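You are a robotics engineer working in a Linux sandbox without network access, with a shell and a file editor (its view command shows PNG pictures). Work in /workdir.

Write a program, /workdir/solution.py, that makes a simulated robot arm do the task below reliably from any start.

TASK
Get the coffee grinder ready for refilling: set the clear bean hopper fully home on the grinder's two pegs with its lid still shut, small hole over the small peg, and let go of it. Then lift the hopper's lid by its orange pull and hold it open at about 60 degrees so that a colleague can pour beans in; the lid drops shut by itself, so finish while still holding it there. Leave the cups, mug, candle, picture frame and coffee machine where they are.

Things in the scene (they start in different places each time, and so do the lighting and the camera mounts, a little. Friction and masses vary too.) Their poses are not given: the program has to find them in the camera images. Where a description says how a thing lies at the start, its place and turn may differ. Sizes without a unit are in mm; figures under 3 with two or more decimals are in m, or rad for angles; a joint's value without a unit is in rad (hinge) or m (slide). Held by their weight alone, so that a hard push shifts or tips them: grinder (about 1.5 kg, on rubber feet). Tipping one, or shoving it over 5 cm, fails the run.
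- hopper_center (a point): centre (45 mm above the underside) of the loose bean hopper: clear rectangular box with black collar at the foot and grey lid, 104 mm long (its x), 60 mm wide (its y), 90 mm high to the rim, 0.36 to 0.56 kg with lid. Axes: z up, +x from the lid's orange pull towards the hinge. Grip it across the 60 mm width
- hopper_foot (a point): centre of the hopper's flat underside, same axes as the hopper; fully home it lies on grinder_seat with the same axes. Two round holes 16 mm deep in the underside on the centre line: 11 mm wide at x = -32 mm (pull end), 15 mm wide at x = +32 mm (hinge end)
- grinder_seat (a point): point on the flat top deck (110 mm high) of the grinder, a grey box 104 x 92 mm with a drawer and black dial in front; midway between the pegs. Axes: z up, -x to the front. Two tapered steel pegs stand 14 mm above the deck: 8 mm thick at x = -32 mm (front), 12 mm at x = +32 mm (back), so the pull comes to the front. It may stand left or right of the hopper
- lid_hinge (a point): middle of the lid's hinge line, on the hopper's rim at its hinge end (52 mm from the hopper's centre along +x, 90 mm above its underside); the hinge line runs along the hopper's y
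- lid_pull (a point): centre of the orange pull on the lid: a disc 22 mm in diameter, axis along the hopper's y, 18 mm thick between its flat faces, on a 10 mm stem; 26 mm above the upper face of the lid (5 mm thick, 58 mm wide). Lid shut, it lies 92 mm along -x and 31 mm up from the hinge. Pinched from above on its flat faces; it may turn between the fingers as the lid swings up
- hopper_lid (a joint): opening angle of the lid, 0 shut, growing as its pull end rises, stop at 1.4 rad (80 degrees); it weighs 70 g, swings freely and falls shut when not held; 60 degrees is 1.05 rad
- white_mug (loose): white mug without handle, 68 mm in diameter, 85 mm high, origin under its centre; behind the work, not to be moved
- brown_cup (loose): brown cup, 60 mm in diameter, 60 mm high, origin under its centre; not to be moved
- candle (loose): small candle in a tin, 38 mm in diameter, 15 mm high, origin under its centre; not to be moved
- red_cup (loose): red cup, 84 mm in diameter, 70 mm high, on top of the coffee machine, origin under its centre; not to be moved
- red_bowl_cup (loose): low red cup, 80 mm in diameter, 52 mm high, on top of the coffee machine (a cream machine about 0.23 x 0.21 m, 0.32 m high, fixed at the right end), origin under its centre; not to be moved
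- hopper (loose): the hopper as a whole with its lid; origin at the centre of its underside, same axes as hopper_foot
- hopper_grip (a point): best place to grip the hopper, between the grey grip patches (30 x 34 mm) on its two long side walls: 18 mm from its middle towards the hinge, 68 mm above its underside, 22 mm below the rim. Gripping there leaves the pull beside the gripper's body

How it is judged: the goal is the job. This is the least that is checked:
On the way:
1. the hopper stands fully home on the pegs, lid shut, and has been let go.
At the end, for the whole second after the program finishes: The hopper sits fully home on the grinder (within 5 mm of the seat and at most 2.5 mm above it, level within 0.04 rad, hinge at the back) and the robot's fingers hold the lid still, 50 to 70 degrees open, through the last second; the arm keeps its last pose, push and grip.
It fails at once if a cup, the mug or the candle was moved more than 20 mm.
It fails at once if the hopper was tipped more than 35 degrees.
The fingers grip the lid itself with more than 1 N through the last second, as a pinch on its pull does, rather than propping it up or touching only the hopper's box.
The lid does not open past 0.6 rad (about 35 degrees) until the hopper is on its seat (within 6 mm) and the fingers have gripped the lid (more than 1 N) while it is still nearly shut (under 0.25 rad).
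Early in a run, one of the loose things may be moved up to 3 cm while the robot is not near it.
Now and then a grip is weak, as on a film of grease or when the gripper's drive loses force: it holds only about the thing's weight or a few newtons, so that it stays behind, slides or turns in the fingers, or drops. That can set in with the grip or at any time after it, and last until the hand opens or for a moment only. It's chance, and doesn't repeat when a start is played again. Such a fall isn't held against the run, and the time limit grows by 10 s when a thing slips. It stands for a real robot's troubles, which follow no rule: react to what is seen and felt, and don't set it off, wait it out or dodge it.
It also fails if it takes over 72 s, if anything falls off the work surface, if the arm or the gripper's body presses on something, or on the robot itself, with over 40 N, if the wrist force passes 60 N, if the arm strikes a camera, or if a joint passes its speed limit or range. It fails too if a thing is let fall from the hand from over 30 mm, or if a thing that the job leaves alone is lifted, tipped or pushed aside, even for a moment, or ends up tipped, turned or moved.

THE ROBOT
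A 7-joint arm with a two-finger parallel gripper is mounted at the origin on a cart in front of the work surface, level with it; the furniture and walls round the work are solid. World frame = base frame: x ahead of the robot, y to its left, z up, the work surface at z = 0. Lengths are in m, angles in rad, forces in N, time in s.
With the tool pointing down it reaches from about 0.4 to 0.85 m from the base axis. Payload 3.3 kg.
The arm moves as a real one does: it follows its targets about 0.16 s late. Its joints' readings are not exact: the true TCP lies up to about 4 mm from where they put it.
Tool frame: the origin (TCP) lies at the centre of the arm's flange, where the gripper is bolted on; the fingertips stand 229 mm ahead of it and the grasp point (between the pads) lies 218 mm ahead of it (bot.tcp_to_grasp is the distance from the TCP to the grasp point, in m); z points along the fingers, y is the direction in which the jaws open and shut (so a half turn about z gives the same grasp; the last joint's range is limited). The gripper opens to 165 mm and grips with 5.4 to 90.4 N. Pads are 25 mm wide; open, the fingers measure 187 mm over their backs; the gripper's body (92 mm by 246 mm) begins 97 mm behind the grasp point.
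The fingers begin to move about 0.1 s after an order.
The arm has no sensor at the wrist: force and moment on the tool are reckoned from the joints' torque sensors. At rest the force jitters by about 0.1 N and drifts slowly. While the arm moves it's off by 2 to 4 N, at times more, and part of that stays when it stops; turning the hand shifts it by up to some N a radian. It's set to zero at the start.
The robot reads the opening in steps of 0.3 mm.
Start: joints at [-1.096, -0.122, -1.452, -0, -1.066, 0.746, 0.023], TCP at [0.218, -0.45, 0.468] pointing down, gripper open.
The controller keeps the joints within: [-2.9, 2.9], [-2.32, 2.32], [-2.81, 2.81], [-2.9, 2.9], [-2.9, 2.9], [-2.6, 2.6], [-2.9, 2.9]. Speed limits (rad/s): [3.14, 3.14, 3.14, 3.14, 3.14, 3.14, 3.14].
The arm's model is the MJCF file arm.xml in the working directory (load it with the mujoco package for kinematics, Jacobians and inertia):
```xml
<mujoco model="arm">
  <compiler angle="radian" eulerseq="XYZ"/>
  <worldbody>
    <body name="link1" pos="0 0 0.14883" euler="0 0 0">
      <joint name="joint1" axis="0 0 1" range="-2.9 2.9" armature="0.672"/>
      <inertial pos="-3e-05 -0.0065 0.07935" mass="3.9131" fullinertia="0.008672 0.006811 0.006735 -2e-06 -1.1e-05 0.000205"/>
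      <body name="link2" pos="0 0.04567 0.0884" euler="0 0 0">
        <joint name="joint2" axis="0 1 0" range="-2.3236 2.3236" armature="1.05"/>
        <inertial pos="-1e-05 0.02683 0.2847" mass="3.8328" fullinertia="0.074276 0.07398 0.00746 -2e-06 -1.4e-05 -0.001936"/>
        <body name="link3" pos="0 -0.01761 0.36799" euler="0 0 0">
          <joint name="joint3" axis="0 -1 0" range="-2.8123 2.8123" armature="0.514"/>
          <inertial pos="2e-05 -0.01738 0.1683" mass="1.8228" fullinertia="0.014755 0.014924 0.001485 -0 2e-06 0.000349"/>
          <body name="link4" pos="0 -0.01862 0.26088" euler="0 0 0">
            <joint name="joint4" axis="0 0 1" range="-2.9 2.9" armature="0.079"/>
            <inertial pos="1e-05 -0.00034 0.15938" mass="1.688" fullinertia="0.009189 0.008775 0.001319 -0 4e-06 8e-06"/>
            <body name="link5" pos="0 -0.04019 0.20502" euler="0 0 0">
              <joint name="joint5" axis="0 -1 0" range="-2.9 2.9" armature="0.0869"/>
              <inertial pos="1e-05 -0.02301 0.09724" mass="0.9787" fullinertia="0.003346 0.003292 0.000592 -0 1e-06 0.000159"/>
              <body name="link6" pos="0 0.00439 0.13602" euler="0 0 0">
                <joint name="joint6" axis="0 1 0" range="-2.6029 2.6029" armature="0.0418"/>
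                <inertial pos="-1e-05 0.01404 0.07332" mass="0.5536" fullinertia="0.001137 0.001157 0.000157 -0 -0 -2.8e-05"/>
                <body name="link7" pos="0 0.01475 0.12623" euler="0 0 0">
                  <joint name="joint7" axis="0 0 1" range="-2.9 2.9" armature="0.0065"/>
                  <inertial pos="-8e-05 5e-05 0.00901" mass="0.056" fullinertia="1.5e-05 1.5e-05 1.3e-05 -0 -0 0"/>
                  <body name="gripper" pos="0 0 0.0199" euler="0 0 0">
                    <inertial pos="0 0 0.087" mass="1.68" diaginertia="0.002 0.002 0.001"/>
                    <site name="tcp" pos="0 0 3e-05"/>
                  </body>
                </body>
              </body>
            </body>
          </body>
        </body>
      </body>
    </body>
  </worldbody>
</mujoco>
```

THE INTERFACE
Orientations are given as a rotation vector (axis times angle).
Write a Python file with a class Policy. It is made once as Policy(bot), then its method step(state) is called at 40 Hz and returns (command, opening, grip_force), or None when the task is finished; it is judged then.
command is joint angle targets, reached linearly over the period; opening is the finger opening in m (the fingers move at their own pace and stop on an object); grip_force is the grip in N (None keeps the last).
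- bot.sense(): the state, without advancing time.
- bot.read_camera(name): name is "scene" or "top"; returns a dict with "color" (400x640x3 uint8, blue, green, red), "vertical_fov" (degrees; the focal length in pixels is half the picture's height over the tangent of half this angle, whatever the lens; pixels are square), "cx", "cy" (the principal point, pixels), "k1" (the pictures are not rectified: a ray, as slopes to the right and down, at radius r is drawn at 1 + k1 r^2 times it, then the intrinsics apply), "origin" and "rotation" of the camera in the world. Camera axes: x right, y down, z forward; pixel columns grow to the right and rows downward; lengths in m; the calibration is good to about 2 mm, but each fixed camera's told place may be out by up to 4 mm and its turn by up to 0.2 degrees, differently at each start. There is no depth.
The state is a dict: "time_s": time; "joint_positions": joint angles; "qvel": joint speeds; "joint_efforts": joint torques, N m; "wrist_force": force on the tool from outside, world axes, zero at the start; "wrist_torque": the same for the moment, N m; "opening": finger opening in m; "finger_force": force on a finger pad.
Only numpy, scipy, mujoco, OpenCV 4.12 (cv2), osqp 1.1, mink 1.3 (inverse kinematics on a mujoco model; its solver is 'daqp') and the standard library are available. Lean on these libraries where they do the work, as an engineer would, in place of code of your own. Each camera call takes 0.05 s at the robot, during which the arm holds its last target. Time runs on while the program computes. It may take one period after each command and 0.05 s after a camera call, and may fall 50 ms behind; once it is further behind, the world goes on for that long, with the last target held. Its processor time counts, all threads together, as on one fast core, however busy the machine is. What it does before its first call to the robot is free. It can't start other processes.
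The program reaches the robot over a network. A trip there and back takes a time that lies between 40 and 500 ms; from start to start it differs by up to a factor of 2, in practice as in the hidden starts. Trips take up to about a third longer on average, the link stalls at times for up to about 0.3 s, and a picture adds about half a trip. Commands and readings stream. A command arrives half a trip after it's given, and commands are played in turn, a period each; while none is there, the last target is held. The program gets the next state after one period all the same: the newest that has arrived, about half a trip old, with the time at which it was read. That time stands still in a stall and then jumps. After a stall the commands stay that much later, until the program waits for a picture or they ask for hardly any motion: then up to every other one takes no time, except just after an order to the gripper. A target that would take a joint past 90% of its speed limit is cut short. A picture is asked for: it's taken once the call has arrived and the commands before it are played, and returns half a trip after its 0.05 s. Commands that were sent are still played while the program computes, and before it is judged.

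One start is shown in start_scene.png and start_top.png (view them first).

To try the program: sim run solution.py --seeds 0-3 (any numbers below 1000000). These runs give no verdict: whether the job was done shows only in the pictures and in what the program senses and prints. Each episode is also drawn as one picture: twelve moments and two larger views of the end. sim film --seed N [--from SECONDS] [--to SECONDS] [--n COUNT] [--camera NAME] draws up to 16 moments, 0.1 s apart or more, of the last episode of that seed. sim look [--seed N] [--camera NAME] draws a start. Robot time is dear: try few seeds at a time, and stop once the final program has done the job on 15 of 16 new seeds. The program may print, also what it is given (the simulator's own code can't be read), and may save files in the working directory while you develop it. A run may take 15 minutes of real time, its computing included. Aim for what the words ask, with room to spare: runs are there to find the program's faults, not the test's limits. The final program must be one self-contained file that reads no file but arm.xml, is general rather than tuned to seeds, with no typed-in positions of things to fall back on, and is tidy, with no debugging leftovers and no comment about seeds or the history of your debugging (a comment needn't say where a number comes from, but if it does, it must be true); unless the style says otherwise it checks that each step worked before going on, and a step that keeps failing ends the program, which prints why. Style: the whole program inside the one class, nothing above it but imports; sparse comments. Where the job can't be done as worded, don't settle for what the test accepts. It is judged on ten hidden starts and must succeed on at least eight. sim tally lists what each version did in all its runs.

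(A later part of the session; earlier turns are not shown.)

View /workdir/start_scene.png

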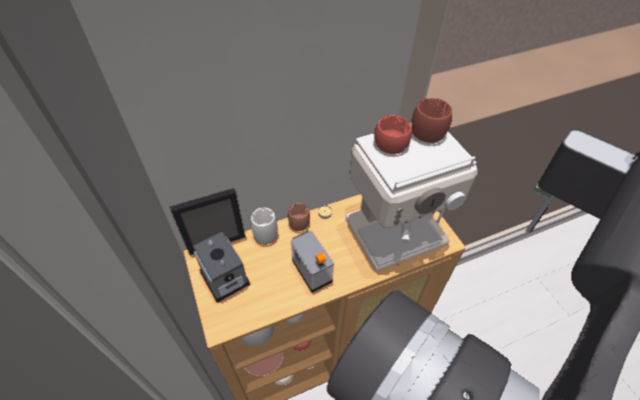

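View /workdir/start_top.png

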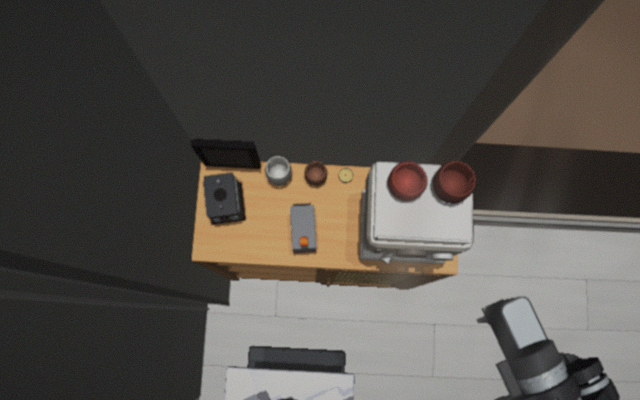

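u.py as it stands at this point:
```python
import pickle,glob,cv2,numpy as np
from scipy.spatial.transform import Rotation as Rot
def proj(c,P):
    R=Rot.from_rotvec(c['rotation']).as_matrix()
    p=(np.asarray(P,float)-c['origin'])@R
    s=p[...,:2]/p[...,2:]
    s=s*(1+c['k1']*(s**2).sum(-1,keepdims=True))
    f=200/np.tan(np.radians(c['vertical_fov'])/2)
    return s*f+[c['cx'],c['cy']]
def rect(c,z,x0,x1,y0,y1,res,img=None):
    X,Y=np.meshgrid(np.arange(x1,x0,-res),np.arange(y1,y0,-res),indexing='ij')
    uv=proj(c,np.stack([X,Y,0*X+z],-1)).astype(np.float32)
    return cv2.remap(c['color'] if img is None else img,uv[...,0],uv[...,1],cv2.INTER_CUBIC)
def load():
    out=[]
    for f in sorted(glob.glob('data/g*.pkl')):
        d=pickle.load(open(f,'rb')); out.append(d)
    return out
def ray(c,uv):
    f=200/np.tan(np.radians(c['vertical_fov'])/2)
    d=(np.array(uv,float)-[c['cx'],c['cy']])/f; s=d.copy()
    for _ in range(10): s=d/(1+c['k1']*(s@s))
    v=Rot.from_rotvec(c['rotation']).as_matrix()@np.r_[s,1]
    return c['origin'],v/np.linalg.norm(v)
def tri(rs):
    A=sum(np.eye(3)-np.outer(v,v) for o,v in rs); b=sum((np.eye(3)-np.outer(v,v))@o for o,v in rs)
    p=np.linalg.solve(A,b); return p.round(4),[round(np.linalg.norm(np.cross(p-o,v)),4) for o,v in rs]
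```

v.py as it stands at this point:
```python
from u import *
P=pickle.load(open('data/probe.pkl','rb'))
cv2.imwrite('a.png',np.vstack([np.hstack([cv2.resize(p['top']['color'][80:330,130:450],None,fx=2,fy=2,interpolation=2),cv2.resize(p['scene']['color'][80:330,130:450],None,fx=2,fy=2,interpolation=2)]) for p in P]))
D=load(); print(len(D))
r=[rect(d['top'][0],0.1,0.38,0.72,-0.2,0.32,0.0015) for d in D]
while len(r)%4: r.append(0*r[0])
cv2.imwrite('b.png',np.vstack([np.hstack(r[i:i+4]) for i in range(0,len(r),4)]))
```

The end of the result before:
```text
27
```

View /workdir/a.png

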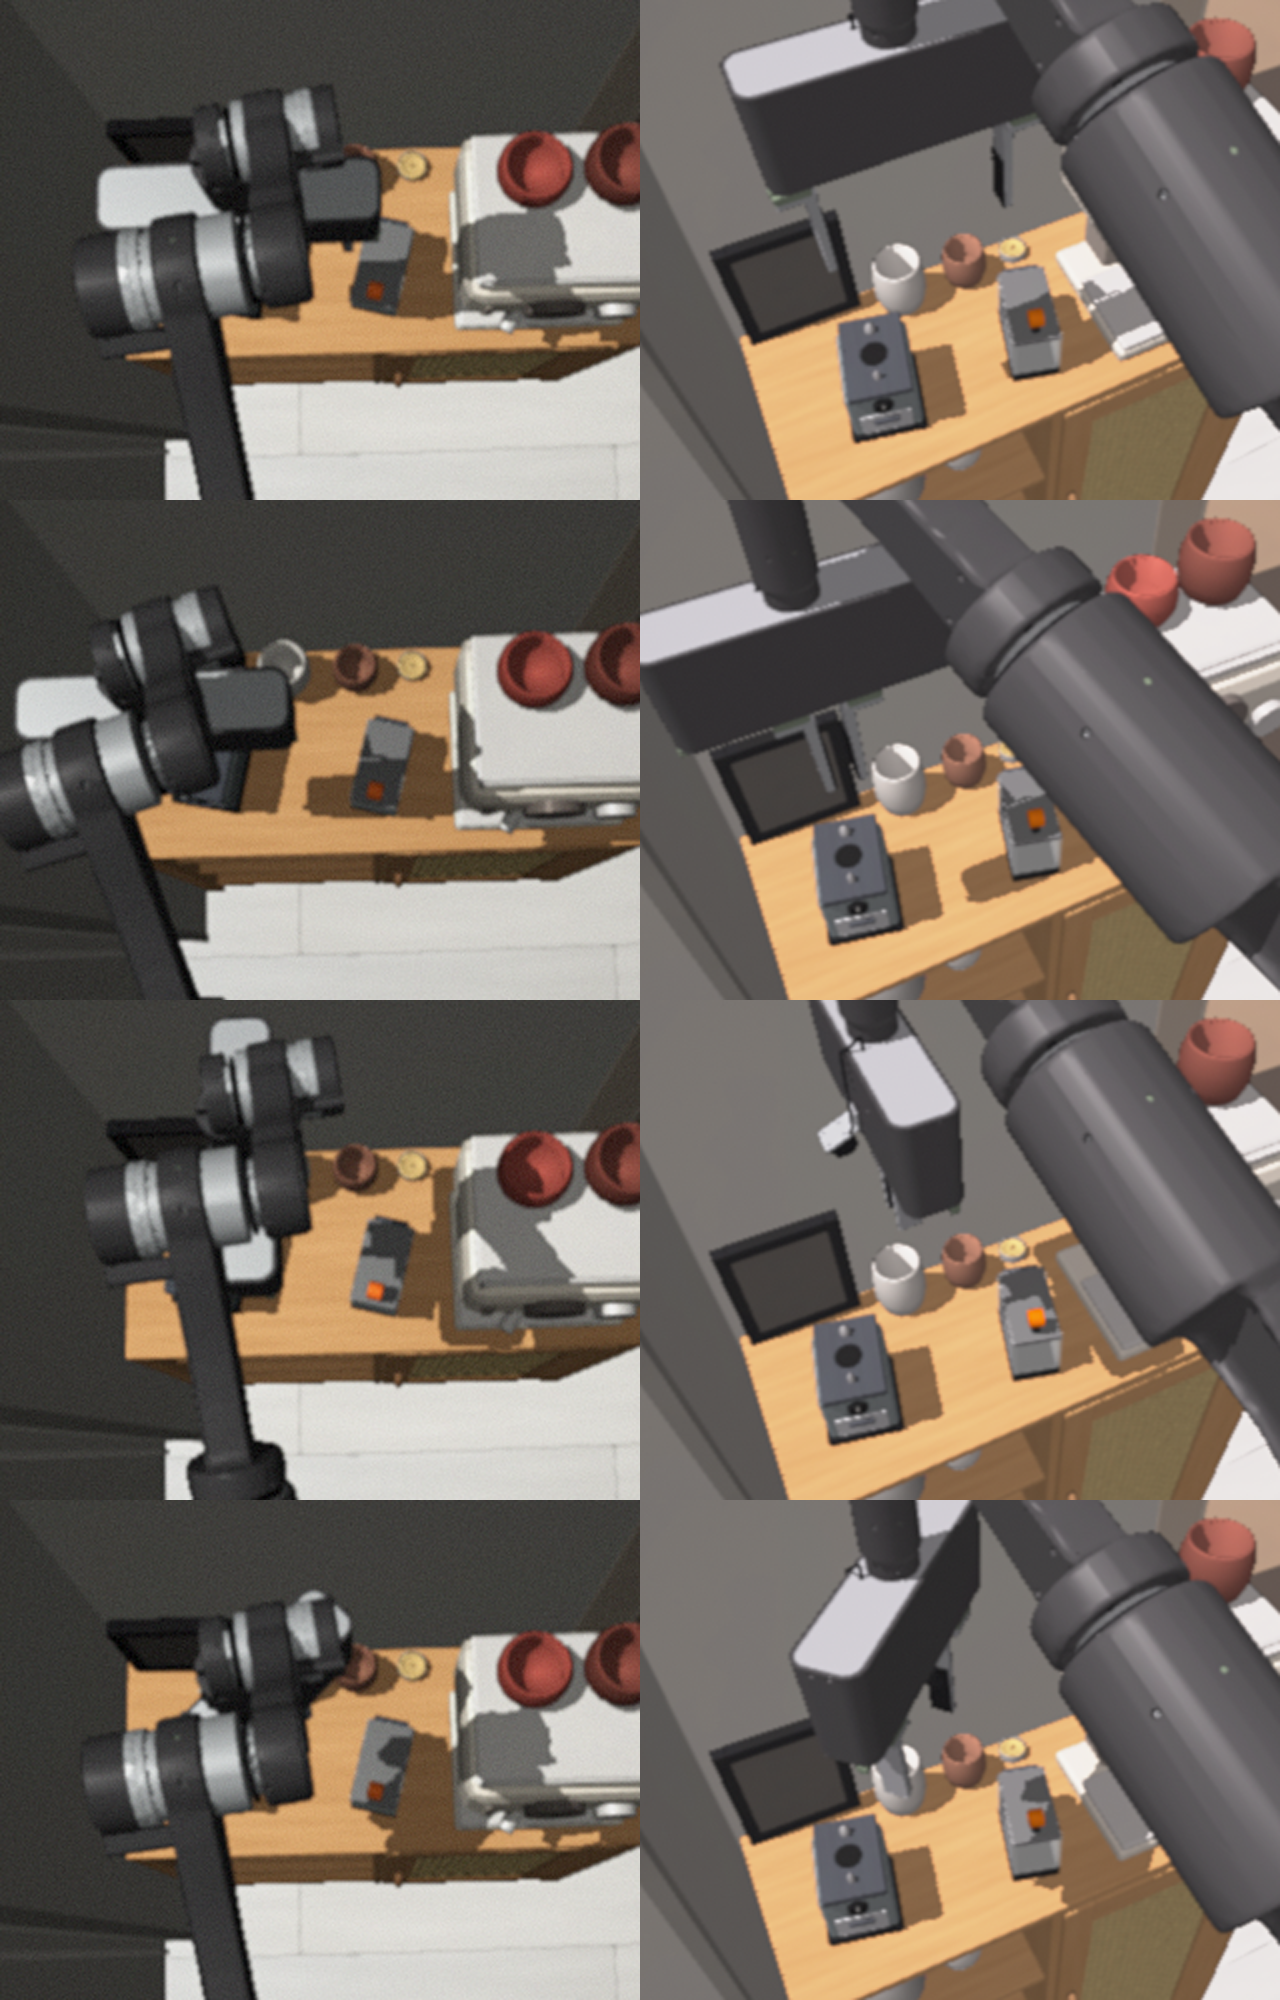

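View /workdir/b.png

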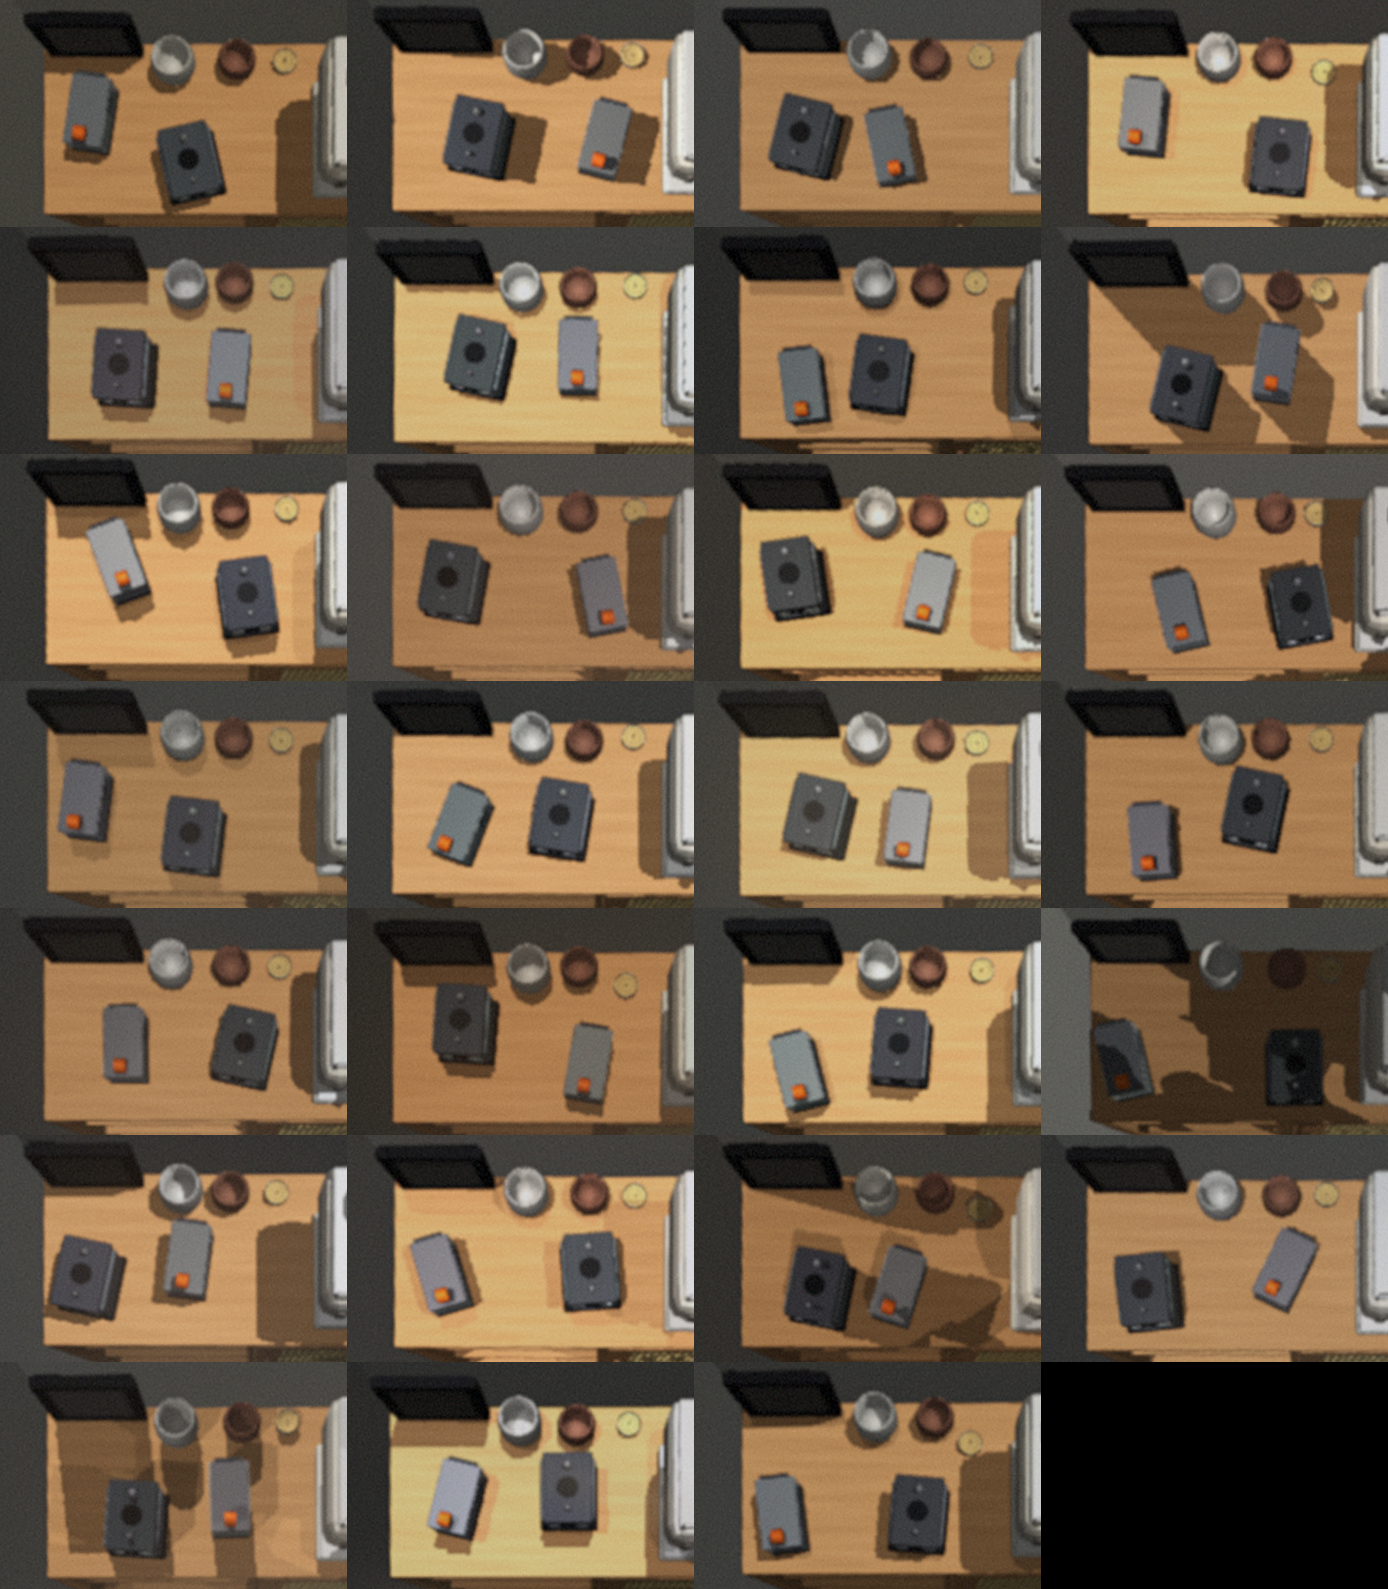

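```bash
cd /workdir; python -c "import mujoco;print(mujoco.__version__)"; cat > v.py <<'E'
from u import *
import mujoco, itertools
P=pickle.load(open('data/probe.pkl','rb'))
m=mujoco.MjModel.from_xml_path('arm.xml'); da=mujoco.MjData(m)
o=[]
for k,(x0,y0) in enumerate([(160,70),(130,90),(170,70),(170,70)]):
    da.qpos[:]=P[k]['st']['joint_positions']; mujoco.mj_kinematics(m,da); w=P[k]['st']['opening']/2
    p=da.site_xpos[0];R=da.site_xmat[0].reshape(3,3)
    c=P[k]['scene']; im=cv2.resize((255*(c['color'][y0:y0+160,x0:x0+160]/255)**.7).astype(np.uint8),None,fx=5,fy=5,interpolation=2)
    def L(a,b,col): 
        u=((proj(c,np.array([p+R@a,p+R@b]))-[x0,y0]+.5)*5).astype(int); cv2.line(im,tuple(u[0]),tuple(u[1]),col,1)
    for lo,hi,col in (([-.031,-.123,.015],[.031,.123,.121],(0,255,0)),([-.0125,-w-.011,.121],[.0125,-w,.229],(0,0,255)),([-.0125,w,.121],[.0125,w+.011,.229],(0,0,255)),([-.062,-.025,.06],[-.031,.025,.121],(255,0,0))):
        V=np.array(list(itertools.product(*zip(lo,hi))))
        for a,b in itertools.combinations(V,2):
            if (a!=b).sum()==1: L(a,b,col)
    o.append(im)
cv2.imwrite('a.png',np.vstack([np.hstack(o[:2]),np.hstack(o[2:])]))
D=load(); o=[]
for i in (2,5,8,19,22,23):
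    o.append(np.hstack([(255*(rect(D[i][n][0],.11,.38,.68,-.14,.27,.0006)/255)**.6).astype(np.uint8) for n in('top','scene')]))
cv2.imwrite('b.png',np.vstack(o[:3]));cv2.imwrite('c.png',np.vstack(o[3:]))
E
python v.py
```

View /workdir/a.png

View /workdir/b.png

View /workdir/c.png

```text
3.10.0
```

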